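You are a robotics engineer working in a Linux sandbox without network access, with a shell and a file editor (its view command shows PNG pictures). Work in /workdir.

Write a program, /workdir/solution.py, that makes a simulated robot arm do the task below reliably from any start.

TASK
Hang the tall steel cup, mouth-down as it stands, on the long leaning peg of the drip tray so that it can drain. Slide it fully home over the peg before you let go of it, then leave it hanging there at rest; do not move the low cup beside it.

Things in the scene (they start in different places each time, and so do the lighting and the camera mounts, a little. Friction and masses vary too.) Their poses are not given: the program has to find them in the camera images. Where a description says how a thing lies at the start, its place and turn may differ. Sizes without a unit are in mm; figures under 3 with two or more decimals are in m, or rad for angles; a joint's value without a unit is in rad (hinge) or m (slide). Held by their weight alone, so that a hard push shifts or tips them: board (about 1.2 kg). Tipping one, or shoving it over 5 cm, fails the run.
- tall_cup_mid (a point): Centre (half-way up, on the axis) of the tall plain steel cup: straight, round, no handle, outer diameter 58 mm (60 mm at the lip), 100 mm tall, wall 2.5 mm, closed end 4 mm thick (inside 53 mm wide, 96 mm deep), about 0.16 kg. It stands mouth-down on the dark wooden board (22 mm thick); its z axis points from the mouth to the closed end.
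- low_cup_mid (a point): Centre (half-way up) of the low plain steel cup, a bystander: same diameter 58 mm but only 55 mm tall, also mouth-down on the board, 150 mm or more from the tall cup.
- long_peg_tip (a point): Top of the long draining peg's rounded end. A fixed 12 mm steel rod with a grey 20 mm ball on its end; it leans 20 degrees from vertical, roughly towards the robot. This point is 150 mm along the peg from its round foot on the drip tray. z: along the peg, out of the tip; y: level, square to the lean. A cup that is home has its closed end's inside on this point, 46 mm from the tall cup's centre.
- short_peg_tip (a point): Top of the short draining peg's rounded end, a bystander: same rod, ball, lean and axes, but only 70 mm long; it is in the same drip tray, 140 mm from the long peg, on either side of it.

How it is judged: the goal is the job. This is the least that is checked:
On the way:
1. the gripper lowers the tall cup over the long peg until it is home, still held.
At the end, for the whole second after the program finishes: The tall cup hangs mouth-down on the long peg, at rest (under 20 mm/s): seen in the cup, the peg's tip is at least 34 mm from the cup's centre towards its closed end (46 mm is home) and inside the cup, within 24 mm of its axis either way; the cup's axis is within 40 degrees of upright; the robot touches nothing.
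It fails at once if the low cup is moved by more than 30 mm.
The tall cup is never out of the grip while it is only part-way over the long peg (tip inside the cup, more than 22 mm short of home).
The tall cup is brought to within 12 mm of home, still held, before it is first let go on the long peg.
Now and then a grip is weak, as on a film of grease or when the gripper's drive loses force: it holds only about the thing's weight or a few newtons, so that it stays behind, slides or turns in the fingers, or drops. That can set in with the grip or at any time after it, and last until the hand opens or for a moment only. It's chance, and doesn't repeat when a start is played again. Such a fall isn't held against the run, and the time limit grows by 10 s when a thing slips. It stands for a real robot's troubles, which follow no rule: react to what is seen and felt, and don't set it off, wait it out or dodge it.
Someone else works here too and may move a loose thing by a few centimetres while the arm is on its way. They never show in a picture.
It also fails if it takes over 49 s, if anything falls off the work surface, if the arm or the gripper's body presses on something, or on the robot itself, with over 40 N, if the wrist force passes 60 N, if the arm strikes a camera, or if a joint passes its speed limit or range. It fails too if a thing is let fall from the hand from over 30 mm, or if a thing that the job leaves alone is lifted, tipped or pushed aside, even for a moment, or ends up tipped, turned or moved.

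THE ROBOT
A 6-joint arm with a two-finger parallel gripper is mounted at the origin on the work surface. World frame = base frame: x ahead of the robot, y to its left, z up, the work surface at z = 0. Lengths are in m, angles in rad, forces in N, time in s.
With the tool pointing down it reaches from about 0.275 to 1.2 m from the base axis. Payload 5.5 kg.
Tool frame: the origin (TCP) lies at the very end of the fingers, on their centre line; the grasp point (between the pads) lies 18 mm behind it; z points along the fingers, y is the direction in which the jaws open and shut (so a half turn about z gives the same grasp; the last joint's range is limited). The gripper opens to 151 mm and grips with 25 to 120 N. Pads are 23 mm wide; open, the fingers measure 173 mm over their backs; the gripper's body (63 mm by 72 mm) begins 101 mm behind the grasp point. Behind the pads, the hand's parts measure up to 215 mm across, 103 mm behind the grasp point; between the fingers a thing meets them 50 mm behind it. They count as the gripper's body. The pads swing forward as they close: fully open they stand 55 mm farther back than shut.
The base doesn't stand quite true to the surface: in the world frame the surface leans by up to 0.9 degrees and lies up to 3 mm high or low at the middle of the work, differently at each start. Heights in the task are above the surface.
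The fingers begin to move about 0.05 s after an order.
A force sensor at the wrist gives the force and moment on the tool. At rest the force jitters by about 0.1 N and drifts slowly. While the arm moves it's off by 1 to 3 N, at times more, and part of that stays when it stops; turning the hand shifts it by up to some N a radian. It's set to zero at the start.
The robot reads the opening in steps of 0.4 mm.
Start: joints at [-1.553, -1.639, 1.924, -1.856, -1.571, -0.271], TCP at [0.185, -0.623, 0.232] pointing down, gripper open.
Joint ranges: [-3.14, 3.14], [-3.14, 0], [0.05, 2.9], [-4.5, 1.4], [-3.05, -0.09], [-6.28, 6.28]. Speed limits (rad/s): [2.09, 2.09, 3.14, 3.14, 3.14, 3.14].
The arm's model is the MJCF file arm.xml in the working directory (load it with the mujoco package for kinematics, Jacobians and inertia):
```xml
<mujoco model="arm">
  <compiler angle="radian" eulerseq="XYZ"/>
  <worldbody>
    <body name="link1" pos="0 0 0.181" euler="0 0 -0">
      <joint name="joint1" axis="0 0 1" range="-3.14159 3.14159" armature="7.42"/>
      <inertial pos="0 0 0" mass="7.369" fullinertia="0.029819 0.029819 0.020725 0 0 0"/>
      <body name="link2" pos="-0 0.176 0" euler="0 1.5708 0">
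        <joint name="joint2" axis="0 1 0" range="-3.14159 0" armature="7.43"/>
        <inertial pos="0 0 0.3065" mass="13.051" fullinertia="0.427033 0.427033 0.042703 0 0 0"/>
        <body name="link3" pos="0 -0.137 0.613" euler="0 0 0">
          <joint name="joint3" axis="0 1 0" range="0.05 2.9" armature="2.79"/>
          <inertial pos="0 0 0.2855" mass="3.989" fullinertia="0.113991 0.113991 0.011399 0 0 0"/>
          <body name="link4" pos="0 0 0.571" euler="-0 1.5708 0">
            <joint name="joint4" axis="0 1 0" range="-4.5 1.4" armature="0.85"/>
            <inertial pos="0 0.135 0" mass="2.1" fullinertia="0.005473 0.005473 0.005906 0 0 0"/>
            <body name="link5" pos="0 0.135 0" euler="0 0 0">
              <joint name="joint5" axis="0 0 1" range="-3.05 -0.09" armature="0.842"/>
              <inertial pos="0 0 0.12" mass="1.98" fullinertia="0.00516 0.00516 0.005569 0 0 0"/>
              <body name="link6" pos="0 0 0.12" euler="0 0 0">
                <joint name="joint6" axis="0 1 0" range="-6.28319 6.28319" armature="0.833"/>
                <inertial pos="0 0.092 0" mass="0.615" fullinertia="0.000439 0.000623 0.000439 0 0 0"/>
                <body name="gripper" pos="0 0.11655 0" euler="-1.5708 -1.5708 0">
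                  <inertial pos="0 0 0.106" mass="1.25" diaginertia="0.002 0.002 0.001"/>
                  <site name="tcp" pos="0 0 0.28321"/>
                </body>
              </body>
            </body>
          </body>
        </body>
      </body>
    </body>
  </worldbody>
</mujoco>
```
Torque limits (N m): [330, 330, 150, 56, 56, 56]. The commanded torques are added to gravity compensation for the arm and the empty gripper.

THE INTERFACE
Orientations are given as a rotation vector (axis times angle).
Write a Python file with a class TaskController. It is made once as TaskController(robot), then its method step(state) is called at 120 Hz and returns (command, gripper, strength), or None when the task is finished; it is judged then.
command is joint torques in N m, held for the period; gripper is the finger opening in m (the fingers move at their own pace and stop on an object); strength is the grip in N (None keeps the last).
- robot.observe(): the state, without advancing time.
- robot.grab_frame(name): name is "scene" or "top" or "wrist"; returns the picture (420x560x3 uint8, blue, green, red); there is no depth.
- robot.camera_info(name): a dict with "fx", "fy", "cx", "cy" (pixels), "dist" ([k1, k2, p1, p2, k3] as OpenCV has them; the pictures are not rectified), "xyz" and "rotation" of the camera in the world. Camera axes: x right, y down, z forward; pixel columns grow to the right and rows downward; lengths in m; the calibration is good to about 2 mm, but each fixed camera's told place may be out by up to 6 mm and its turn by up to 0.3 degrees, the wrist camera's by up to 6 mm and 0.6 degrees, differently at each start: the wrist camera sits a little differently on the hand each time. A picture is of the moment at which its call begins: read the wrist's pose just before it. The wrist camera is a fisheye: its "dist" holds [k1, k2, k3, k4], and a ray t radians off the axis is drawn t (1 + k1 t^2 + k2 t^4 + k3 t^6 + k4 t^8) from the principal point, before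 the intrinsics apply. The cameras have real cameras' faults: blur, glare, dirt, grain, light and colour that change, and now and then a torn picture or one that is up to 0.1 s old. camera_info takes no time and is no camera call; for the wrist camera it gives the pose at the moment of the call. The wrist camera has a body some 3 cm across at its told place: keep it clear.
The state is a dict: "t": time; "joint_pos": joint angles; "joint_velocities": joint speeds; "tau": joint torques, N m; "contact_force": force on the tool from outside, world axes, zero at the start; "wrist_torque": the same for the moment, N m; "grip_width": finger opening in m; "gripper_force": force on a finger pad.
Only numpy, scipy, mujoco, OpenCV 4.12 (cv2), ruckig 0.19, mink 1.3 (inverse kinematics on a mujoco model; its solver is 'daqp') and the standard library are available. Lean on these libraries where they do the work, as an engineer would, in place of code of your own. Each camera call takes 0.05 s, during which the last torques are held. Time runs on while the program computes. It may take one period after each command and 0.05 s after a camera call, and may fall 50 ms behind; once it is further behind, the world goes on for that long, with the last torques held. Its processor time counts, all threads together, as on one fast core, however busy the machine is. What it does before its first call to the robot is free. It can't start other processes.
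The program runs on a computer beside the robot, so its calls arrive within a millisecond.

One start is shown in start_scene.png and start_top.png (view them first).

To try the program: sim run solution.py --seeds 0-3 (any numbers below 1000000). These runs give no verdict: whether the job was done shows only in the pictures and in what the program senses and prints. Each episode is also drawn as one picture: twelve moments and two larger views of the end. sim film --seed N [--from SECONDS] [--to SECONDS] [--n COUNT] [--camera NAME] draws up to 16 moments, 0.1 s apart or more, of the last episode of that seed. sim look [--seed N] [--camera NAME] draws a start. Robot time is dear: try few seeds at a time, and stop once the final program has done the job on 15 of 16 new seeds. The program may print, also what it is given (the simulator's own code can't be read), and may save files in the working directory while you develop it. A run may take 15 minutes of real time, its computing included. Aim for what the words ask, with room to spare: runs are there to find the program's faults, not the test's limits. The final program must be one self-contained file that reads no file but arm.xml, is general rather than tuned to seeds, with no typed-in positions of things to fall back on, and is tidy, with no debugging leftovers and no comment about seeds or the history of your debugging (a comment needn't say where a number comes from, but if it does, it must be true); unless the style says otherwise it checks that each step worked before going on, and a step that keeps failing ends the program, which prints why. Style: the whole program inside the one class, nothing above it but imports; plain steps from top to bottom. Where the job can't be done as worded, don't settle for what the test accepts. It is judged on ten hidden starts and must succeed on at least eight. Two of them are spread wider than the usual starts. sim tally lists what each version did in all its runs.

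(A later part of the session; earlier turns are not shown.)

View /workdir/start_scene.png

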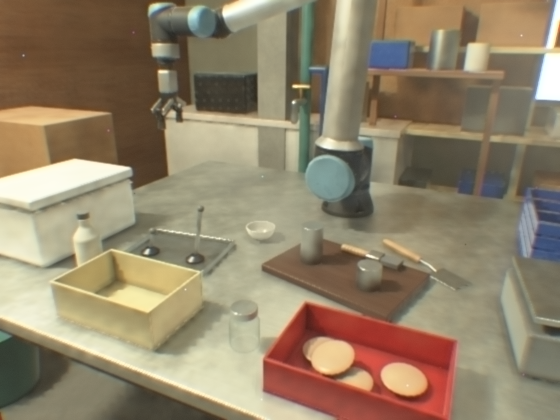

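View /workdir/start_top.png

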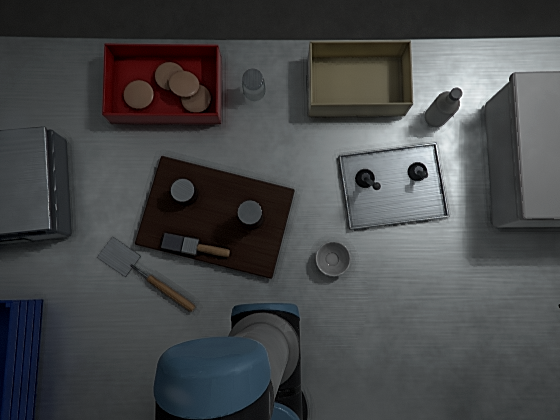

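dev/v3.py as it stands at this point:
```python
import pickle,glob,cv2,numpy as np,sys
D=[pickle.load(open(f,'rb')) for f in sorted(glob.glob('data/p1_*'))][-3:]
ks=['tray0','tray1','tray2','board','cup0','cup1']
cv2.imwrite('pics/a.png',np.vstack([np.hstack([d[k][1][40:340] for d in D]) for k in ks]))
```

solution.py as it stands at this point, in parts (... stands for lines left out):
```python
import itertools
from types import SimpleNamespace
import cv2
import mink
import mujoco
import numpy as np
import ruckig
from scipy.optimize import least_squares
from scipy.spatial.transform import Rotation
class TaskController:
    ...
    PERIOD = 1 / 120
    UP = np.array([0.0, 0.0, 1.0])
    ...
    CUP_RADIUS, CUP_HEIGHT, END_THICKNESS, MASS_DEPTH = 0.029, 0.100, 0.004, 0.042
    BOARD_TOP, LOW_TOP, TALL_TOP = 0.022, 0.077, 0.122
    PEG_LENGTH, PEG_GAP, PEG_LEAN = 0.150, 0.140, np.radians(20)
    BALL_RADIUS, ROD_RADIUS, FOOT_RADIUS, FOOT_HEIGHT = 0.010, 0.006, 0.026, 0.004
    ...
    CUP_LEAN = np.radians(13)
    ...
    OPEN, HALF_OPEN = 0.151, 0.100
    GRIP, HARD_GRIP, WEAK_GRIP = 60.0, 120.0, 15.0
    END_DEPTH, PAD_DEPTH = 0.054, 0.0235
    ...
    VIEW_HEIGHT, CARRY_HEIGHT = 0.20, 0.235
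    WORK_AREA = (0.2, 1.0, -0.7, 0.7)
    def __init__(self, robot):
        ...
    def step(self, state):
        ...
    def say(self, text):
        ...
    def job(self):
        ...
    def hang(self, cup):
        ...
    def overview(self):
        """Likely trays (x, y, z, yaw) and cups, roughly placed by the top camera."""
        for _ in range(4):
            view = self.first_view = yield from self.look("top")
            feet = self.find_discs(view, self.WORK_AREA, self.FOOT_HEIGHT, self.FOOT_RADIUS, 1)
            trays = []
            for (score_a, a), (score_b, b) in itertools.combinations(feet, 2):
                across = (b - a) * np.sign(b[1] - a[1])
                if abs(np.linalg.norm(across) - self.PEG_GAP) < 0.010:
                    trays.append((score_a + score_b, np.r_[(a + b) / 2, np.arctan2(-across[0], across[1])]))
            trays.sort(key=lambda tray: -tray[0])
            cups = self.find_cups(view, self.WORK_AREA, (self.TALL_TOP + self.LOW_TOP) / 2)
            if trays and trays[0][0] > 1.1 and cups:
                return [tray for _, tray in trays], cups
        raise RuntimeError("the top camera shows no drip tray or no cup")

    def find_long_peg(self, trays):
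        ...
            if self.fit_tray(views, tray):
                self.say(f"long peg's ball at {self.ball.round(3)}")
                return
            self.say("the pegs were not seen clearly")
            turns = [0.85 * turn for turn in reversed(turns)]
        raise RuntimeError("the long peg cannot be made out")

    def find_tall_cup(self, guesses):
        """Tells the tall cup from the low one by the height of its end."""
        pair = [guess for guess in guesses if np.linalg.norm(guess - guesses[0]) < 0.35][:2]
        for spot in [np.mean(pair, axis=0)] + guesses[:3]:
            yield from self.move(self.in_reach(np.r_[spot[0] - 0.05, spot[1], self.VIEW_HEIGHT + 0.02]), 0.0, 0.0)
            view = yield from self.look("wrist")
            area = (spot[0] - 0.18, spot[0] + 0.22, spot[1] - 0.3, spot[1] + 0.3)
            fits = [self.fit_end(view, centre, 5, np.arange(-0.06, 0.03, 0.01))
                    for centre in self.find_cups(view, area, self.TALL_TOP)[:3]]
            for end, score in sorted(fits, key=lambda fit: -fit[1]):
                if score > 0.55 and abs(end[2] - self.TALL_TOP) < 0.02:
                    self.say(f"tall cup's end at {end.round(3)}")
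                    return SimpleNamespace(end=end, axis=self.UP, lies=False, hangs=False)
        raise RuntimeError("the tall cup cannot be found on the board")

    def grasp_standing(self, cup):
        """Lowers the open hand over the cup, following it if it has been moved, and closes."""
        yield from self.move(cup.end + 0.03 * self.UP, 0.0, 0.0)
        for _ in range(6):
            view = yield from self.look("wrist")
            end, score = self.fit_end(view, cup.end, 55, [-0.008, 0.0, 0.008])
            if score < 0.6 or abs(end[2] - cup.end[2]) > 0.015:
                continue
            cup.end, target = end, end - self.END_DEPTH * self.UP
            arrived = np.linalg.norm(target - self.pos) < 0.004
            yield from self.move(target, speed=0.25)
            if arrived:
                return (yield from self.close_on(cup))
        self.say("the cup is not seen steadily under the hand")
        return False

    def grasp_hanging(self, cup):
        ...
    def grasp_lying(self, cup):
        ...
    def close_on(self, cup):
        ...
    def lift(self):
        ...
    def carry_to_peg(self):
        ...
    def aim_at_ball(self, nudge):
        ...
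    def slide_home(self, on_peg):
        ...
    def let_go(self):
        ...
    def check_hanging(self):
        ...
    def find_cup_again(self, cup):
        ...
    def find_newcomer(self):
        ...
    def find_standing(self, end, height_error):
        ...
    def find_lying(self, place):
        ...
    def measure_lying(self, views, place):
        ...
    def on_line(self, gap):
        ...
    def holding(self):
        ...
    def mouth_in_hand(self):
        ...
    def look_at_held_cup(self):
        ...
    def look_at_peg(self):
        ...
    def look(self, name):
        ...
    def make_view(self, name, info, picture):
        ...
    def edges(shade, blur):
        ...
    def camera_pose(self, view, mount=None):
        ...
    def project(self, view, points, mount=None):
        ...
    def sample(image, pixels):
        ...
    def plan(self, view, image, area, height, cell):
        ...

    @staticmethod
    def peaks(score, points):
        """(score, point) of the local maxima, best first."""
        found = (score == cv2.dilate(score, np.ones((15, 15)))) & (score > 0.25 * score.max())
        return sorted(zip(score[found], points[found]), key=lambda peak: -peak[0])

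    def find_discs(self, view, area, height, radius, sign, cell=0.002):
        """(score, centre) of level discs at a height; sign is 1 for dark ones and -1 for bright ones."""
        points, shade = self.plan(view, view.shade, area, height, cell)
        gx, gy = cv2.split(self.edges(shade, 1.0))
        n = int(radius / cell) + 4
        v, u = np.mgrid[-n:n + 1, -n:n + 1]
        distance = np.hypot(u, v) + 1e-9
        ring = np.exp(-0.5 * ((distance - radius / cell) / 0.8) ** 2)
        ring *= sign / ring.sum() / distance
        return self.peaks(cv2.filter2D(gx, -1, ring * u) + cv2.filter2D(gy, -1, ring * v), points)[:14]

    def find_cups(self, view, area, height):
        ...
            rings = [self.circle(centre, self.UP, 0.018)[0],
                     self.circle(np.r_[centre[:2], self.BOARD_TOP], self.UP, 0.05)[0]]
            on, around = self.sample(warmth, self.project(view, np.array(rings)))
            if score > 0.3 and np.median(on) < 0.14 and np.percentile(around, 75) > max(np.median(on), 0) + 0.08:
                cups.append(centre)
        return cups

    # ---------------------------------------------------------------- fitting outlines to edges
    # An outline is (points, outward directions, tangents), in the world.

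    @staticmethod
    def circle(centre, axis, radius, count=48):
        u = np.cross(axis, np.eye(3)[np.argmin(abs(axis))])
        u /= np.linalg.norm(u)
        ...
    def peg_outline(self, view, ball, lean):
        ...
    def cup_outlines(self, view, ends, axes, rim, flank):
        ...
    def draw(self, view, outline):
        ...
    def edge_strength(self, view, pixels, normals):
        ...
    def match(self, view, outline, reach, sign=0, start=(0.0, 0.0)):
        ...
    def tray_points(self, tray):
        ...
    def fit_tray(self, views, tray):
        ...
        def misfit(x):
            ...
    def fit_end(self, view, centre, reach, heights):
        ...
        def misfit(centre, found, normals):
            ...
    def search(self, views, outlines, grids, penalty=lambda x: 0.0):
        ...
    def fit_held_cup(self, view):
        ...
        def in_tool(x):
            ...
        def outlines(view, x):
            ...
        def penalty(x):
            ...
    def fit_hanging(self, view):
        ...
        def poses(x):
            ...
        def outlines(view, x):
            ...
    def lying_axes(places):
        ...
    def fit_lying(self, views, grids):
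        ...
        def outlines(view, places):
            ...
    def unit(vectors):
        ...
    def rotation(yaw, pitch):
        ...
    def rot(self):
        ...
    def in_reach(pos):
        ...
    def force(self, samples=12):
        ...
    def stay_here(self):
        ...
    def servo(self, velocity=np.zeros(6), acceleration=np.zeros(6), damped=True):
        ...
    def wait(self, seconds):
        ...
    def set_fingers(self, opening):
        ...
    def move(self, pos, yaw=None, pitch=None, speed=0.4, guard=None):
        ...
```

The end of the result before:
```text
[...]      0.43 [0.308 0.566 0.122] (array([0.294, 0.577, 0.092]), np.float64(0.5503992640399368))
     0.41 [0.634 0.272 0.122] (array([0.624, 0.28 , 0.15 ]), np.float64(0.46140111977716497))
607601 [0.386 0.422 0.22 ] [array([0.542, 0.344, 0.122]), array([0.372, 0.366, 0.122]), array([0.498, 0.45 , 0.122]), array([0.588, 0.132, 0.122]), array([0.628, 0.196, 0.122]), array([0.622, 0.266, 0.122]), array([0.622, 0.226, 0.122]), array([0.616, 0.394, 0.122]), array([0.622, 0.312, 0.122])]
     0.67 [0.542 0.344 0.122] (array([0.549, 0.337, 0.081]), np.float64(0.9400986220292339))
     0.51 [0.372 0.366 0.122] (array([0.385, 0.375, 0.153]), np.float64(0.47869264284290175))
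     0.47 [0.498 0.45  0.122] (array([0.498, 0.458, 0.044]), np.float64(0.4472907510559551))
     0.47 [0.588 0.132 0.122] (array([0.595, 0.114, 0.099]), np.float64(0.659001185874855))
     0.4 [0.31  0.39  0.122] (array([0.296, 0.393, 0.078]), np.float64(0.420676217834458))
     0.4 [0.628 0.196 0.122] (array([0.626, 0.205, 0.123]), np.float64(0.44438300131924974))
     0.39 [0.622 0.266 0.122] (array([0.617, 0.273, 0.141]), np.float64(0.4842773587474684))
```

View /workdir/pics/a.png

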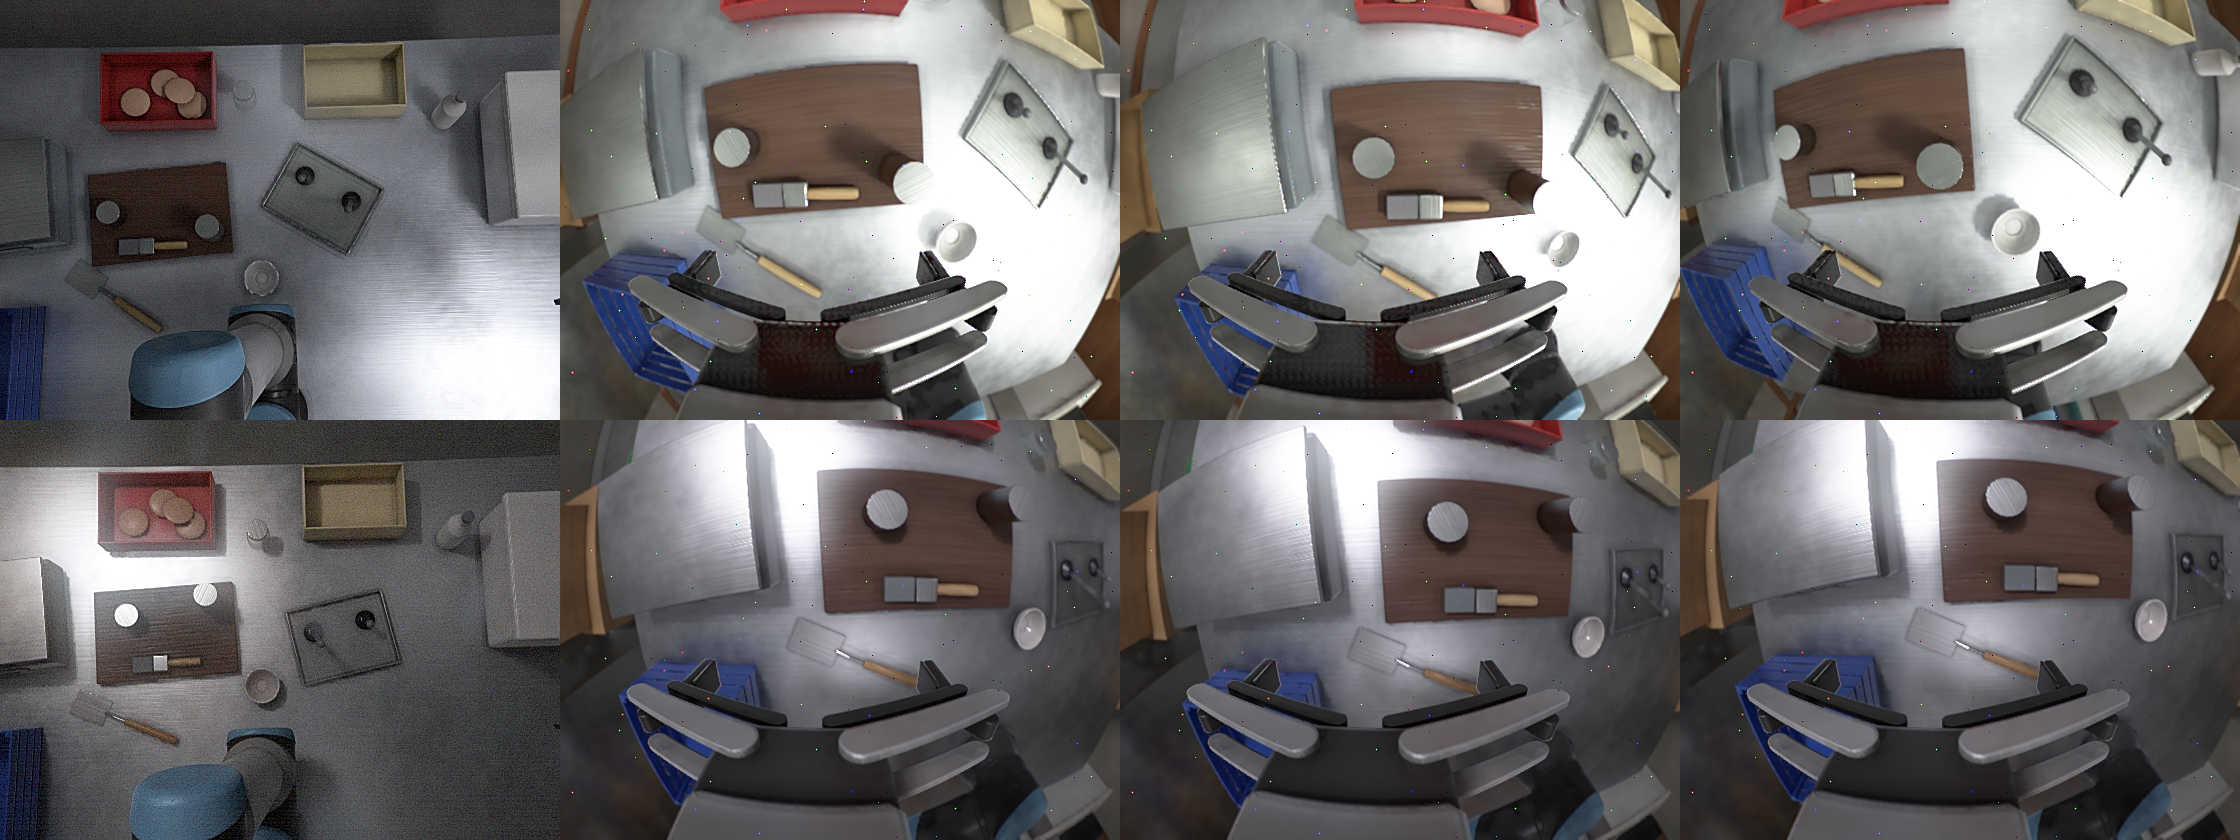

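```bash
cd /workdir; python - <<'E'
s=open('solution.py').read()
def rep(a,b):
    global s
    assert a in s,a
    s=s.replace(a,b)
def between(a,b,new):
    global s
    i=s.index(a);j=s.index(b,i);s=s[:i]+new+s[j:]
between('    def find_discs','    # ---------------------------------------------------------------- fitting outlines','''    def find_discs(self, view, area, height, radius, dark=False, cell=0.002):
        """(score, centre) of level discs at a height: darker than their surroundings, or of any contrast."""
        points, shade = self.plan(view, view.shade, area, height, cell)
        gx, gy = cv2.split(self.edges(shade, 1.0))
        n = int(radius / cell) + 4
        v, u = np.mgrid[-n:n + 1, -n:n + 1]
        angle = np.arctan2(v, u)
        ring = np.exp(-0.5 * ((np.hypot(u, v) - radius / cell) / 0.8) ** 2)
        ring /= ring.sum()
        if not dark:
            # Doubling the angles makes opposite gradients alike.
            size = cv2.magnitude(gx, gy) + 1e-6
            gx, gy, angle = (gx * gx - gy * gy) / size, 2 * gx * gy / size, 2 * angle
        score = cv2.filter2D(gx, -1, ring * np.cos(angle)) + cv2.filter2D(gy, -1, ring * np.sin(angle))
        return self.peaks(score, points)[:14]

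    def find_cups(self, view, area, height):
        """(score, centre) of the grey discs of a cup's size, best first. Brown board around one counts for it."""
        colours = cv2.blur(view.picture, (3, 3)).astype(np.float32) + 5
        warmth = np.log(colours[..., 2] / colours[..., 0])
        warmth -= np.median(warmth[::6, ::6])
        cups = []
        for score, centre in self.find_discs(view, area, height, self.CUP_RADIUS):
            rings = [self.circle(centre, self.UP, 0.018)[0],
                     self.circle(np.r_[centre[:2], self.BOARD_TOP], self.UP, 0.05)[0]]
            on, around = self.sample(warmth, self.project(view, np.array(rings)))
            if np.median(on) < 0.14:
                cups.append((score + np.clip(np.median(around), 0.0, 0.15), centre))
        return sorted(cups, key=lambda cup: -cup[0])

''')
rep("self.FOOT_RADIUS, 1)\n            trays","self.FOOT_RADIUS, dark=True)\n            trays")
rep("if trays and trays[0][0] > 1.1 and cups:","if trays and trays[0][0] > 1.1 and cups and cups[0][0] > 0.5:")
rep('"""Likely trays (x, y, z, yaw) and cups, roughly','"""Likely trays as (x, y, z, yaw) and likely cups as (score, centre), roughly')
between('    def find_tall_cup','    def grasp_standing','''    def find_tall_cup(self, guesses):
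        """Looks over the likely cups in turn, and knows the tall one by the height of its end."""
        for _ in range(6):
            if not guesses:
                break
            _, spot = max(guesses, key=lambda guess: guess[0])
            yield from self.move(self.in_reach(np.r_[spot[0] - 0.05, spot[1], self.VIEW_HEIGHT + 0.02]), 0.0, 0.0)
            view = yield from self.look("wrist")
            area = (spot[0] - 0.18, spot[0] + 0.22, spot[1] - 0.35, spot[1] + 0.35)
            for _, centre in self.find_cups(view, area, self.TALL_TOP)[:4]:
                end, score = self.fit_end(view, centre, 5, np.arange(-0.06, 0.03, 0.01))
                if score > 0.7 and abs(end[2] - self.TALL_TOP) < 0.02:
                    self.say(f"tall cup's end at {end.round(3)}")
                    return SimpleNamespace(end=end, axis=self.UP, lies=False, hangs=False)
                if end[2] > self.LOW_TOP + 0.015:
                    guesses = guesses + [(score, end)]
                yield self.servo()
            guesses = [guess for guess in guesses if np.linalg.norm((guess[1] - spot)[:2]) > 0.05]
        raise RuntimeError("the tall cup cannot be found on the board")

''')
open('solution.py','w').write(s)
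E
cat > dev/v9.py <<'E'
import pickle,glob,cv2,numpy as np,time,sys
sys.path.insert(0,'.')
from solution import TaskController as T
np.set_printoptions(precision=2,suppress=True,linewidth=200)
s=T(None)
for f in sorted(glob.glob('data/r_*')):
    R=pickle.load(open(f,'rb'))['rec'];r=R[0];v=s.make_view('top',r['info'],r['picture'])
    c=s.find_cups(v,s.WORK_AREA,.1);ft=s.find_discs(v,s.WORK_AREA,.004,.026,True)
    print(f[7:13],'top',np.array([x[0] for x in c[:4]]),c[0][1][:2],c[1][1][:2],'feet',np.array([x[0] for x in ft[:3]]),end=' | ')
    r=R[4];s.mount=r['mount'];v=s.make_view('wrist',r['info'],r['picture']);p=r['pos']
    print(' '.join('%.2f/%.2f@%.3f'%(sc,fs,e[2]) for sc,c in s.find_cups(v,(p[0]-.13,p[0]+.27,p[1]-.35,p[1]+.35),.122)[:4] for e,fs in [s.fit_end(v,c,5,np.arange(-.06,.03,.01))]))
E
python dev/v9.py
```

```text
559213 top [1.08 1.07 0.65 0.63] [0.58 0.12] [0.56 0.02] feet [0.94 0.86 0.57] | 1.05/0.93@0.123 0.72/0.93@0.079 0.50/0.75@0.025 0.42/0.57@0.153
574887 top [1.02 1.02 0.69 0.66] [0.5  0.37] [0.46 0.13] feet [0.91 0.75 0.62] | 0.85/0.94@0.083 0.59/0.62@0.114 0.52/0.65@0.056 0.45/0.60@0.076
591879 top [1.06 0.95 0.73 0.71] [0.54 0.25] [0.59 0.11] feet [0.91 0.86 0.63] | 1.06/0.94@0.129 0.81/0.94@0.080 0.51/0.67@0.127 0.44/0.54@0.145
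599678 top [1.04 1.04 0.65 0.58] [0.54 0.27] [0.47 0.1 ] feet [0.9  0.86 0.59] | 1.01/0.90@0.122 0.63/0.89@0.073 0.32/0.72@-0.008 0.32/0.51@0.155
607601 top [0.87 0.74 0.62 0.53] [0.54 0.32] [0.58 0.13] feet [0.88 0.76 0.63] | 0.84/0.94@0.082 0.55/0.68@0.046 0.51/0.61@0.097 0.38/0.48@0.157
608361 top [1.09 1.08 0.55 0.53] [0.53 0.29] [0.53 0.13] feet [0.93 0.85 0.66] | 1.07/0.94@0.126 0.70/0.94@0.080 0.55/0.70@0.138 0.47/0.47@0.153
609200 top [1.05 1.04 0.71 0.6 ] [0.55 0.1 ] [0.58 0.27] feet [0.89 0.81 0.56] | 1.05/0.94@0.121 0.81/0.95@0.082 0.53/0.58@0.122 0.45/0.55@0.104
613322 top [1.01 0.99 0.75 0.7 ] [0.58 0.28] [0.67 0.15] feet [0.89 0.73 0.63] | 1.03/0.92@0.123 0.75/0.93@0.077 0.38/0.87@-0.019 0.35/0.54@0.161
615463 top [1.08 1.05 0.63 0.63] [0.58 0.18] [ 0.58 -0.02] feet [0.94 0.93 0.67] | 1.04/0.93@0.122 0.71/0.94@0.075 0.55/0.70@0.043 0.52/0.67@0.126
618696 top [0.98 0.81 0.68 0.64] [0.46 0.22] [ 0.56 -0.  ] feet [0.85 0.82 0.5 ] | 0.77/0.94@0.071 0.69/0.76@0.111 0.58/0.60@0.128 0.46/0.64@0.038
619898 top [1.06 1.05 0.65 0.53] [0.56 0.29] [0.59 0.14] feet [0.94 0.82 0.61] | 1.04/0.93@0.118 0.71/0.93@0.078 0.47/0.59@0.091 0.39/0.56@0.155
626578 top [1.06 1.04 0.67 0.58] [0.6 0.1] [0.58 0.29] feet [0.89 0.89 0.6 ] | 1.04/0.93@0.115 0.77/0.92@0.073 0.55/0.70@0.076 0.38/0.85@-0.016
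629001 top [1.06 1.06 0.73 0.67] [0.62 0.21] [0.51 0.04] feet [0.86 0.82 0.66] | 1.03/0.92@0.117 0.75/0.93@0.076 0.43/0.70@0.008 0.42/0.56@0.108
629432 top [1.08 1.06 0.73 0.64] [0.51 0.08] [0.61 0.18] feet [0.94 0.85 0.66] | 1.05/0.93@0.121 0.77/0.94@0.076 0.56/0.62@0.054 0.46/0.56@0.155
634124 top [1.05 1.03 0.73 0.63] [0.51 0.12] [0.51 0.23] feet [0.9  0.83 0.62] | 1.02/0.92@0.123 0.75/0.94@0.080 0.51/0.61@0.081 0.47/0.67@0.043
635231 top [1.05 1.03 0.73 0.68] [0.52 0.19] [0.5  0.04] feet [0.82 0.74 0.54] | 1.01/0.93@0.119 0.80/0.94@0.077 0.42/0.59@0.056 0.39/0.56@0.141
639514 top [1.06 1.05 0.62 0.62] [0.59 0.26] [0.49 0.1 ] feet [0.93 0.9  0.6 ] | 1.04/0.93@0.116 0.71/0.92@0.071 0.39/0.69@0.154 0.37/0.89@-0.028
646209 top [1.04 0.79 0.68 0.59] [0.47 0.11] [0.51 0.34] feet [0.89 0.89 0.62] | 0.80/0.93@0.080 0.61/0.60@0.124 0.47/0.73@0.169 0.46/0.53@0.127
651499 top [1.05 1.03 0.62 0.61] [0.48 0.13] [ 0.47 -0.03] feet [0.86 0.81 0.56] | 1.06/0.94@0.118 0.77/0.93@0.075 0.39/0.83@-0.006 0.38/0.72@0.165
660355 top [1.09 1.09 0.74 0.67] [0.58 0.18] [0.57 0.29] feet [0.91 0.91 0.63] | 1.06/0.94@0.120 0.84/0.94@0.076 0.58/0.67@0.112 0.52/0.75@0.026
660611 top [1.05 0.97 0.69 0.67] [0.59 0.18] [0.48 0.4 ] feet [0.9  0.82 0.62] | 0.82/0.94@0.078 0.73/0.73@0.123 0.50/0.48@0.124 0.37/0.53@0.102
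661299 top [1.06 1.04 0.72 0.7 ] [0.57 0.16] [0.59 0.31] feet [0.9  0.84 0.6 ] | 1.04/0.94@0.120 0.78/0.94@0.078 0.40/0.49@0.147 0.38/0.67@0.021
669492 top [1.07 1.06 0.76 0.73] [0.56 0.26] [0.62 0.34] feet [0.91 0.82 0.64] | 1.05/0.95@0.117 0.78/0.95@0.074 0.53/0.60@0.129 0.50/0.72@0.149
```

```bash
cd /workdir; python - <<'E'
s=open('solution.py').read()
def rep(a,b):
    global s
    assert a in s,a
    s=s.replace(a,b)
rep("            _, spot = max(guesses","            belief, spot = max(guesses")
rep('''                if score > 0.7 and abs(end[2] - self.TALL_TOP) < 0.02:
''','''                sure = score > 0.82 or (belief + score > 1.55 and np.linalg.norm((end - spot)[:2]) < 0.04)
                if sure and abs(end[2] - self.TALL_TOP) < 0.02:
''')
rep("if score < 0.6 or abs(end[2] - cup.end[2])","if score < 0.65 or abs(end[2] - cup.end[2])")
open('solution.py','w').write(s)
E
sim run solution.py --seeds 1004-1005 | grep -v "printed:\|drawn"; sim run solution.py --seeds 2000-2007 | grep -v "printed:"
```

```text
seed 1004: ran (24.37 s, 0.1 s of it while the program computed)
  peaks (forces smoothed over 0.04 s; joint_speed as a share of its limit): {'wrist_N': 17.17, 'joint_speed': 0.47}
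      5.6 s  long peg's ball at [ 0.486 -0.204  0.137]
      9.1 s  tall cup's end at [0.456 0.136 0.123]
     20.1 s  home, felt +5 mm from the expected place
     23.1 s  the cup hangs still, 7 degrees from upright
     23.1 s  done
seed 1005: ran (23.74 s, 0.11 s of it while the program computed)
  peaks (forces smoothed over 0.04 s; joint_speed as a share of its limit): {'wrist_N': 14.32, 'joint_speed': 0.59}
      5.5 s  long peg's ball at [ 0.456 -0.139  0.135]
      9.0 s  tall cup's end at [0.588 0.135 0.123]
     19.5 s  home, felt -1 mm from the expected place
     22.4 s  the cup hangs still, 8 degrees from upright
     22.4 s  done
2 run
seed 2000: ran (22.86 s, 0.12 s of it while the program computed)
  peaks (forces smoothed over 0.04 s; joint_speed as a share of its limit): {'wrist_N': 14.8, 'joint_speed': 0.47}
      5.4 s  long peg's ball at [ 0.42  -0.329  0.14 ]
      7.3 s  tall cup's end at [0.5   0.151 0.112]
     18.6 s  home, felt +4 mm from the expected place
     21.6 s  the cup hangs still, 7 degrees from upright
     21.6 s  done
seed 2001: ran (23.61 s, 0.13 s of it while the program computed)
  peaks (forces smoothed over 0.04 s; joint_speed as a share of its limit): {'wrist_N': 17.01, 'joint_speed': 0.55}
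      5.7 s  long peg's ball at [ 0.483 -0.108  0.137]
      8.0 s  tall cup's end at [0.579 0.316 0.11 ]
     19.3 s  home, felt +5 mm from the expected place
     22.3 s  the cup hangs still, 6 degrees from upright
     22.3 s  done
seed 2002: ran (22.57 s, 0.12 s of it while the program computed)
  peaks (forces smoothed over 0.04 s; joint_speed as a share of its limit): {'wrist_N': 14.73, 'joint_speed': 0.5}
      5.6 s  long peg's ball at [ 0.541 -0.175  0.135]
      7.7 s  tall cup's end at [0.466 0.102 0.12 ]
     18.3 s  home, felt +2 mm from the expected place
     21.3 s  the cup hangs still, 7 degrees from upright
     21.3 s  done
seed 2003: ran (24.47 s, 0.12 s of it while the program computed)
  peaks (forces smoothed over 0.04 s; joint_speed as a share of its limit): {'wrist_N': 15.06, 'joint_speed': 0.5}
      5.4 s  long peg's ball at [ 0.539 -0.368  0.134]
      9.1 s  tall cup's end at [0.611 0.021 0.113]
     20.2 s  home, felt +5 mm from the expected place
     23.2 s  the cup hangs still, 8 degrees from upright
     23.2 s  done
seed 2004: ran (23.39 s, 0.09 s of it while the program computed)
  peaks (forces smoothed over 0.04 s; joint_speed as a share of its limit): {'wrist_N': 15.2, 'joint_speed': 0.52}
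      5.3 s  long peg's ball at [ 0.501 -0.363  0.135]
      7.6 s  tall cup's end at [0.51  0.167 0.114]
     19.1 s  home, felt +6 mm from the expected place
     22.1 s  the cup hangs still, 6 degrees from upright
     22.1 s  done
seed 2005: ran (23.32 s, 0.09 s of it while the program computed)
  peaks (forces smoothed over 0.04 s; joint_speed as a share of its limit): {'wrist_N': 18.0, 'joint_speed': 0.47}
      5.5 s  long peg's ball at [ 0.547 -0.321  0.136]
      7.6 s  tall cup's end at [0.527 0.196 0.122]
     19.1 s  home, felt +7 mm from the expected place
     22.0 s  the cup hangs still, 5 degrees from upright
     22.0 s  done
seed 2006: ran (23.45 s, 0.17 s of it while the program computed)
  peaks (forces smoothed over 0.04 s; joint_speed as a share of its limit): {'wrist_N': 13.77, 'joint_speed': 0.47}
      5.5 s  long peg's ball at [ 0.581 -0.235  0.136]
      7.9 s  tall cup's end at [0.554 0.28  0.116]
     19.2 s  home, felt +4 mm from the expected place
     22.1 s  the cup hangs still, 7 degrees from upright
     22.1 s  done
seed 2007: ran (23.03 s, 0.12 s of it while the program computed)
  peaks (forces smoothed over 0.04 s; joint_speed as a share of its limit): {'wrist_N': 14.79, 'joint_speed': 0.49}
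      5.7 s  long peg's ball at [ 0.54  -0.114  0.135]
      7.9 s  tall cup's end at [0.604 0.137 0.12 ]
     18.8 s  home, felt +2 mm from the expected place
     21.7 s  the cup hangs still, 7 degrees from upright
     21.7 s  done
seed 2000 drawn, picture: /workdir/pics/film_73_2000.png
seed 2001 drawn, picture: /workdir/pics/film_73_2001.png
seed 2002 drawn, picture: /workdir/pics/film_73_2002.png
seed 2003 drawn, picture: /workdir/pics/film_73_2003.png
seed 2004 drawn, picture: /workdir/pics/film_73_2004.png
seed 2005 drawn, picture: /workdir/pics/film_73_2005.png
seed 2006 drawn, picture: /workdir/pics/film_73_2006.png
seed 2007 drawn, picture: /workdir/pics/film_73_2007.png
8 run
```

```bash
cd /workdir; sim run solution.py --seeds 2008-2015 | grep -v "printed:"
```

```text
seed 2008: ran (23.31 s, 0.14 s of it while the program computed)
  peaks (forces smoothed over 0.04 s; joint_speed as a share of its limit): {'wrist_N': 14.27, 'joint_speed': 0.48}
      5.5 s  long peg's ball at [ 0.546 -0.341  0.135]
      7.6 s  tall cup's end at [0.537 0.183 0.116]
     19.0 s  home, felt +4 mm from the expected place
     22.0 s  the cup hangs still, 6 degrees from upright
     22.0 s  done
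seed 2009: ran (24.42 s, 0.12 s of it while the program computed)
  peaks (forces smoothed over 0.04 s; joint_speed as a share of its limit): {'wrist_N': 15.12, 'joint_speed': 0.48}
      5.6 s  long peg's ball at [ 0.541 -0.263  0.135]
      9.1 s  tall cup's end at [0.648 0.083 0.119]
     20.2 s  home, felt +5 mm from the expected place
     23.1 s  the cup hangs still, 5 degrees from upright
     23.1 s  done
seed 2010: ran (23.07 s, 0.14 s of it while the program computed)
  peaks (forces smoothed over 0.04 s; joint_speed as a share of its limit): {'wrist_N': 15.71, 'joint_speed': 0.52}
      5.4 s  long peg's ball at [ 0.492 -0.335  0.135]
      7.5 s  tall cup's end at [0.476 0.151 0.116]
     18.8 s  home, felt +5 mm from the expected place
     21.8 s  the cup hangs still, 6 degrees from upright
     21.8 s  done
seed 2011: ran (22.82 s, 0.12 s of it while the program computed)
  peaks (forces smoothed over 0.04 s; joint_speed as a share of its limit): {'wrist_N': 14.52, 'joint_speed': 0.5}
      5.7 s  long peg's ball at [ 0.513 -0.209  0.134]
      7.6 s  tall cup's end at [0.58  0.209 0.12 ]
     18.6 s  home, felt +2 mm from the expected place
     21.5 s  the cup hangs still, 6 degrees from upright
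     21.5 s  done
seed 2012: ran (23.23 s, 0.09 s of it while the program computed)
  peaks (forces smoothed over 0.04 s; joint_speed as a share of its limit): {'wrist_N': 14.41, 'joint_speed': 0.51}
      5.4 s  long peg's ball at [ 0.475 -0.31   0.138]
      7.4 s  tall cup's end at [0.581 0.293 0.114]
     19.0 s  home, felt +0 mm from the expected place
     21.9 s  the cup hangs still, 7 degrees from upright
     21.9 s  done
seed 2013: ran (22.82 s, 0.08 s of it while the program computed)
  peaks (forces smoothed over 0.04 s; joint_speed as a share of its limit): {'wrist_N': 11.98, 'joint_speed': 0.51}
      5.4 s  long peg's ball at [ 0.51  -0.313  0.135]
      7.5 s  tall cup's end at [0.478 0.168 0.119]
     18.5 s  home, felt +1 mm from the expected place
     21.5 s  the cup hangs still, 7 degrees from upright
     21.5 s  done
seed 2014: ran (23.42 s, 0.09 s of it while the program computed)
  peaks (forces smoothed over 0.04 s; joint_speed as a share of its limit): {'wrist_N': 11.91, 'joint_speed': 0.49}
      5.3 s  long peg's ball at [ 0.495 -0.247  0.131]
      7.8 s  tall cup's end at [0.544 0.191 0.118]
     19.2 s  home, felt +3 mm from the expected place
     22.1 s  the cup hangs still, 8 degrees from upright
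     22.1 s  done
seed 2015: ran (23.3 s, 0.12 s of it while the program computed)
  peaks (forces smoothed over 0.04 s; joint_speed as a share of its limit): {'wrist_N': 17.61, 'joint_speed': 0.49}
      5.3 s  long peg's ball at [ 0.555 -0.439  0.138]
      7.7 s  tall cup's end at [0.559 0.129 0.113]
     19.0 s  home, felt +2 mm from the expected place
     22.0 s  the cup hangs still, 9 degrees from upright
     22.0 s  done
seed 2008 drawn, picture: /workdir/pics/film_81_2008.png
seed 2009 drawn, picture: /workdir/pics/film_81_2009.png
seed 2010 drawn, picture: /workdir/pics/film_81_2010.png
seed 2011 drawn, picture: /workdir/pics/film_81_2011.png
seed 2012 drawn, picture: /workdir/pics/film_81_2012.png
seed 2013 drawn, picture: /workdir/pics/film_81_2013.png
seed 2014 drawn, picture: /workdir/pics/film_81_2014.png
seed 2015 drawn, picture: /workdir/pics/film_81_2015.png
8 run
```

```bash
cd /workdir; python - <<'E'
import cv2,glob,numpy as np
t=[]
for s in range(2000,2016):
    im=cv2.imread(glob.glob('pics/film_*_%d.png'%s)[0])
    a=np.hstack([im[60:200,20:260],im[510:650,920:1160]]);a=cv2.resize(a,None,fx=2,fy=2,interpolation=cv2.INTER_CUBIC)
    a=(255*(a/255.)**.8).astype(np.uint8);cv2.putText(a,str(s),(5,20),0,.7,(0,255,255),2);t.append(a)
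cv2.imwrite('pics/a.png',np.vstack([np.hstack(t[i:i+2]) for i in range(0,16,2)]))
E
sim tally | tail -8; grep -n -i "seed\|debug\|todo" solution.py; wc -l solution.py; rm -rf __pycache__
```

View /workdir/pics/a.png

View /workdir/pics/film_81_2015.png

```text
version 8, dev/dbg.py: 4 runs, on seeds 5-8; peak wrist force 18 N, highest fall 158 mm, largest shift of a thing to be left alone 0 mm
version 9, dev/dbg.py: 4 runs, on seeds 3-6; peak wrist force 21 N, highest fall 127 mm, largest shift of a thing to be left alone 15 mm
version 10, dev/dbg.py: 2 runs, on seeds 16-17; peak wrist force 17 N, highest fall 2 mm, largest shift of a thing to be left alone 0 mm
version 11, dev/dbg.py: 2 runs, on seeds 18-19; peak wrist force 16 N, highest fall 49 mm, largest shift of a thing to be left alone 0 mm
version 12, dev/dbg.py: 3 runs, on seeds 18-20; peak wrist force 16 N, highest fall 60 mm, largest shift of a thing to be left alone 0 mm
version 13, solution.py: 8 runs, on seeds 1000-1007; peak wrist force 19 N, highest fall 0 mm, largest shift of a thing to be left alone 0 mm
version 14, dev/dbg.py: 2 runs, on seeds 1004-1005; peak wrist force 2 N, highest fall 0 mm, largest shift of a thing to be left alone 0 mm
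version 15, solution.py as it stands: 18 runs, on seeds 1004-1005,2000-2015; peak wrist force 18 N, highest fall 0 mm, largest shift of a thing to be left alone 0 mm
785 solution.py
```

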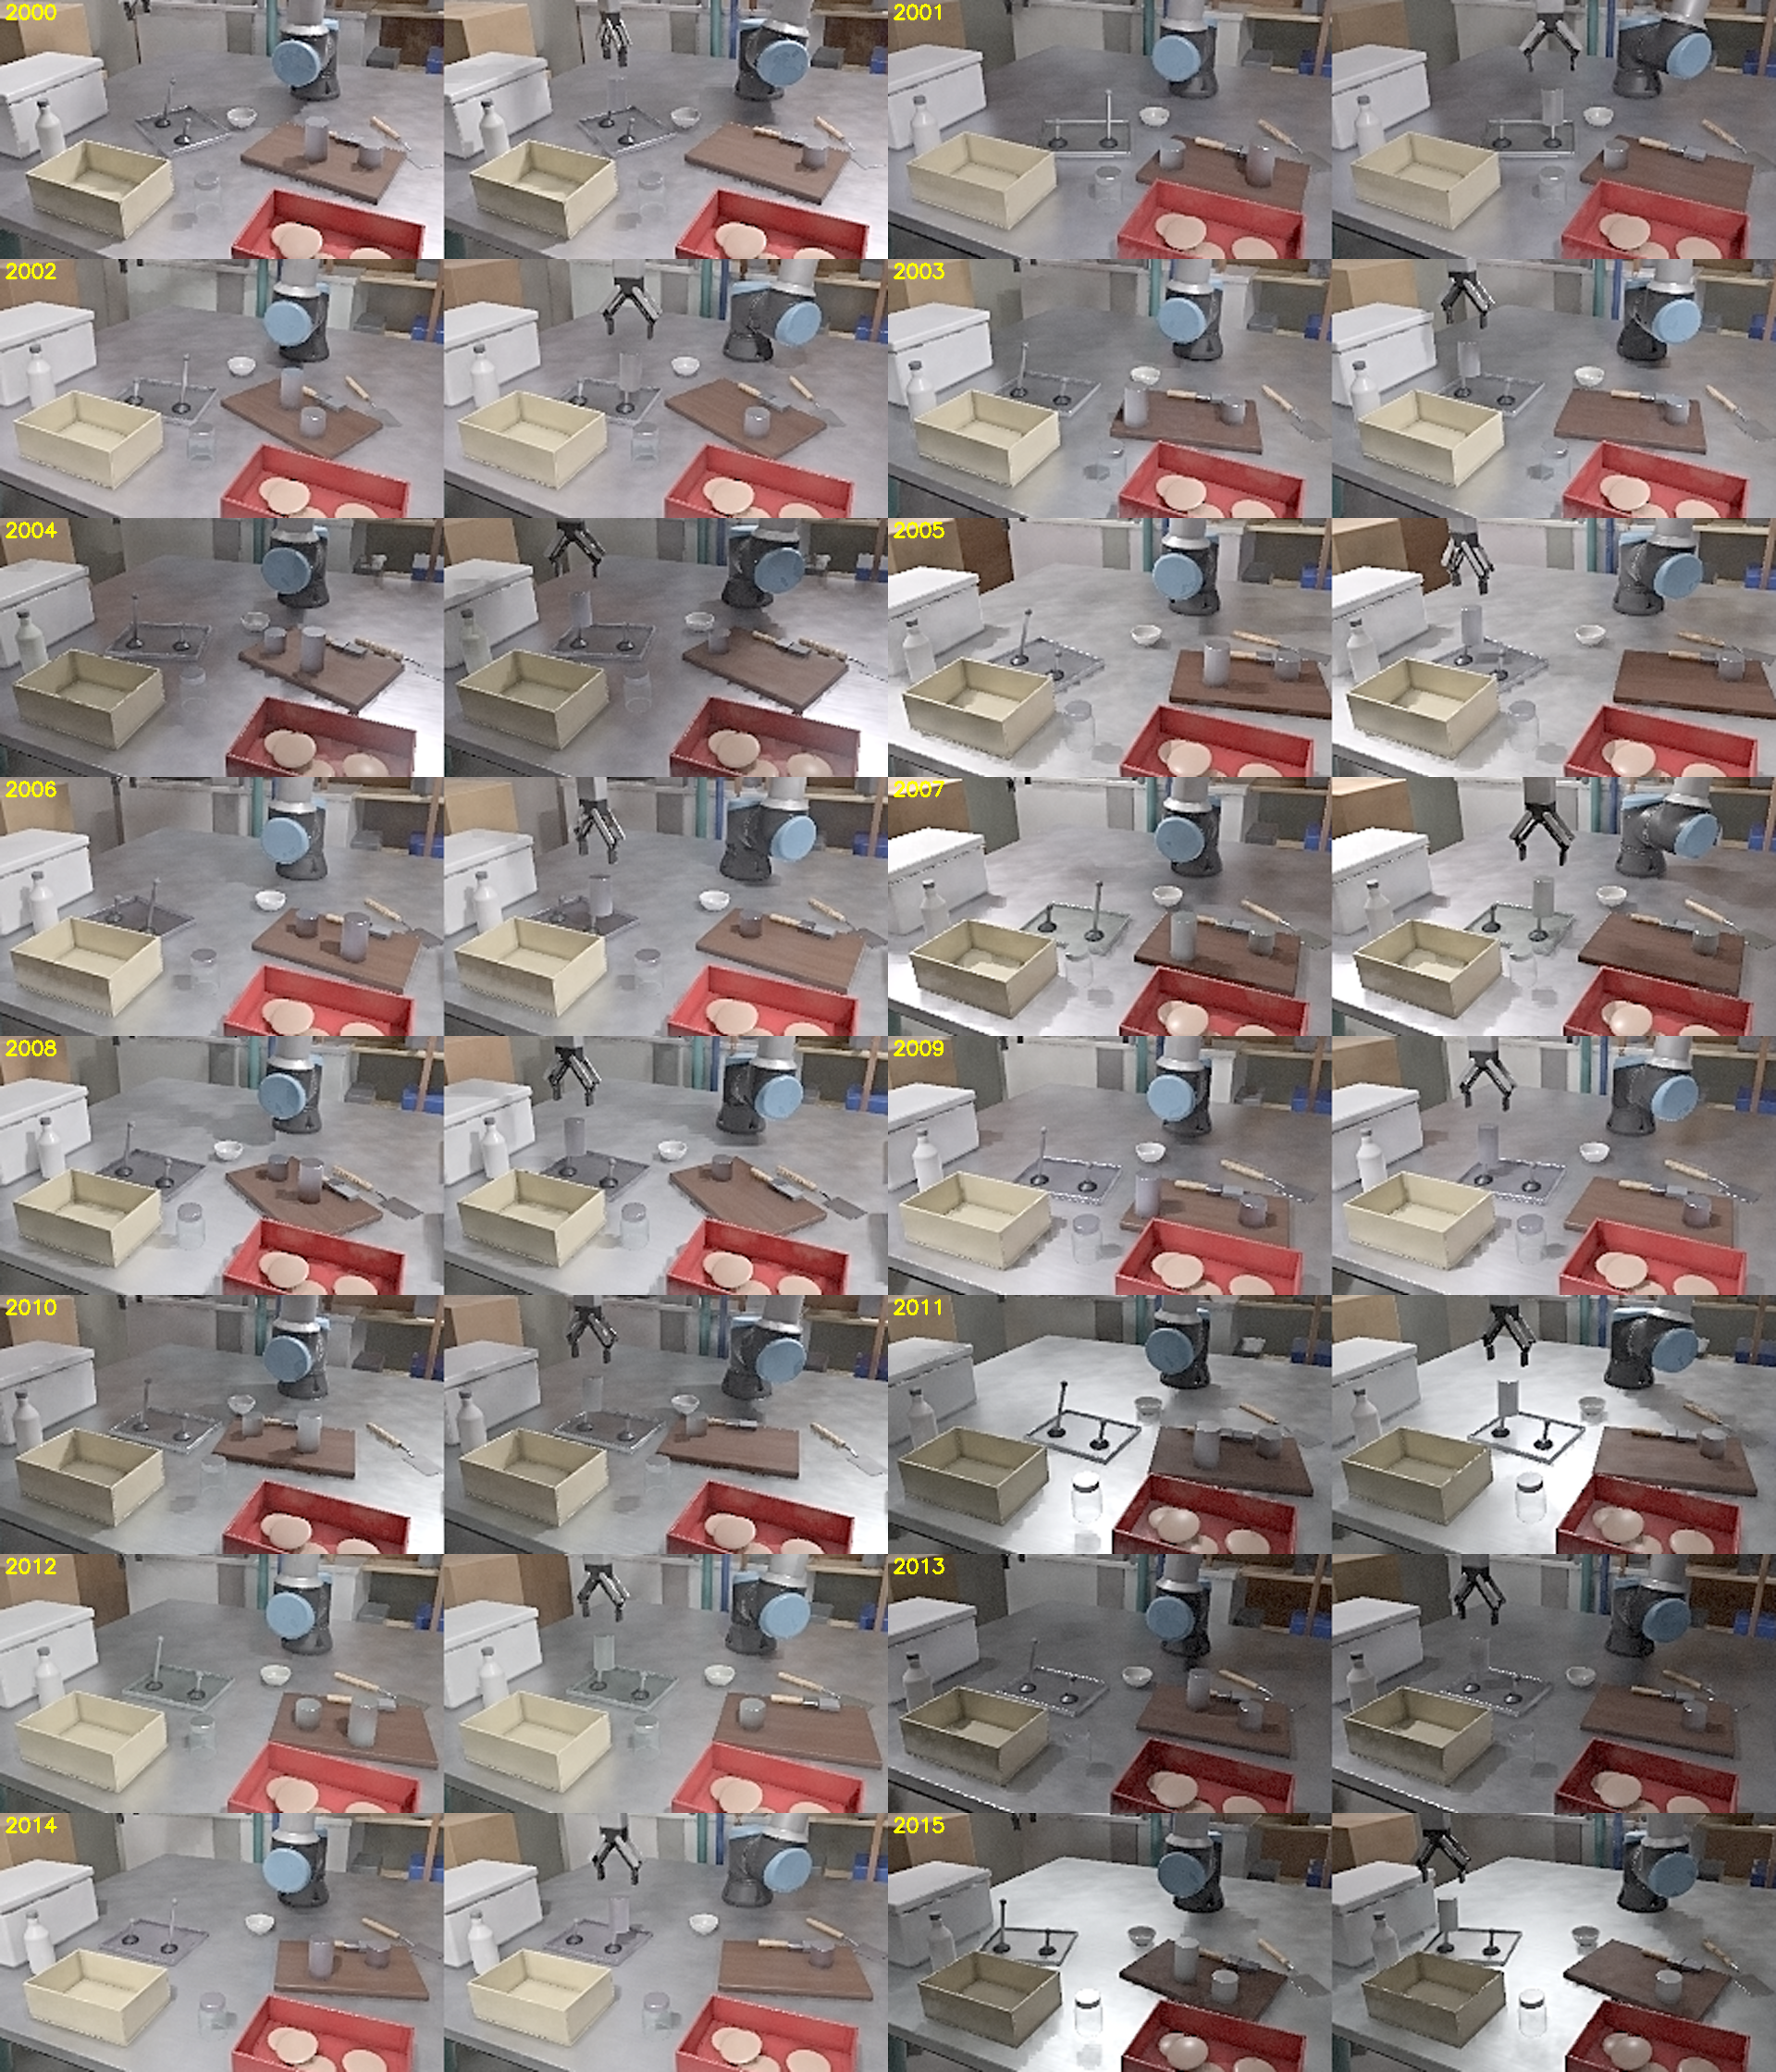

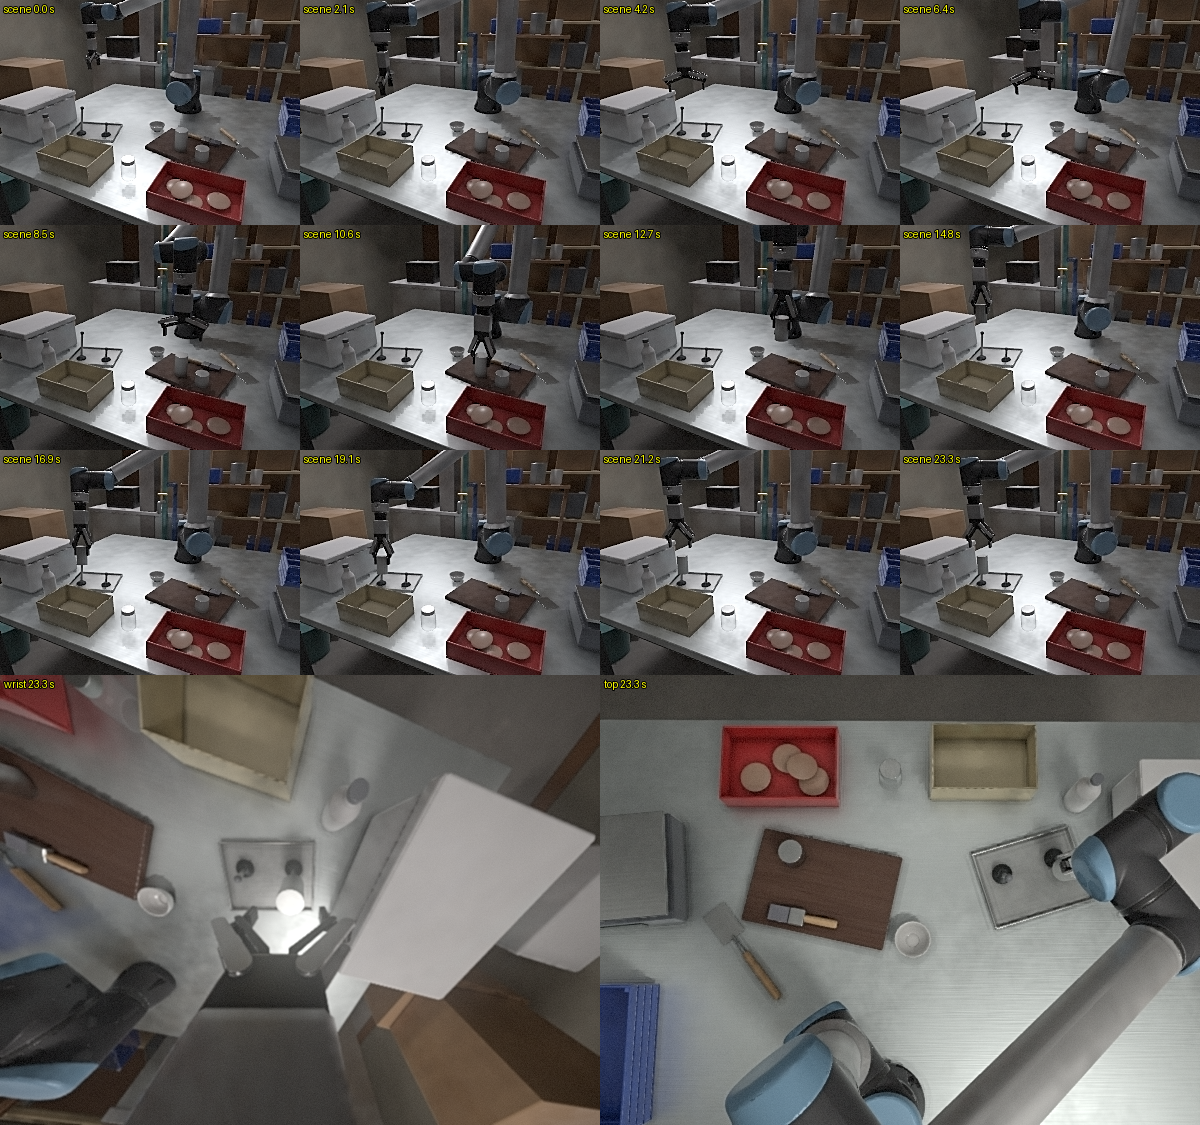

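```bash
cd /workdir; sim tally
```

```text
versions 1-3: 18 runs
version 4, dev/dbg.py: 1 runs, on seeds 0; peak wrist force 81 N, highest fall 0 mm, largest shift of a thing to be left alone 0 mm
version 5, dev/dbg.py: 2 runs, on seeds 0-1; peak wrist force 14 N, highest fall 0 mm, largest shift of a thing to be left alone 0 mm
version 6, dev/dbg.py: 14 runs, on seeds 2-15; peak wrist force 12 N, highest fall 0 mm, largest shift of a thing to be left alone 0 mm
version 7, dev/dbg.py: 3 runs, on seeds 2-4; peak wrist force 12 N, highest fall 120 mm, largest shift of a thing to be left alone 1 mm
version 8, dev/dbg.py: 4 runs, on seeds 5-8; peak wrist force 18 N, highest fall 158 mm, largest shift of a thing to be left alone 0 mm
version 9, dev/dbg.py: 4 runs, on seeds 3-6; peak wrist force 21 N, highest fall 127 mm, largest shift of a thing to be left alone 15 mm
version 10, dev/dbg.py: 2 runs, on seeds 16-17; peak wrist force 17 N, highest fall 2 mm, largest shift of a thing to be left alone 0 mm
version 11, dev/dbg.py: 2 runs, on seeds 18-19; peak wrist force 16 N, highest fall 49 mm, largest shift of a thing to be left alone 0 mm
version 12, dev/dbg.py: 3 runs, on seeds 18-20; peak wrist force 16 N, highest fall 60 mm, largest shift of a thing to be left alone 0 mm
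version 13, solution.py: 8 runs, on seeds 1000-1007; peak wrist force 19 N, highest fall 0 mm, largest shift of a thing to be left alone 0 mm
version 14, dev/dbg.py: 2 runs, on seeds 1004-1005; peak wrist force 2 N, highest fall 0 mm, largest shift of a thing to be left alone 0 mm
version 15, solution.py as it stands: 18 runs, on seeds 1004-1005,2000-2015; peak wrist force 18 N, highest fall 0 mm, largest shift of a thing to be left alone 0 mm
```

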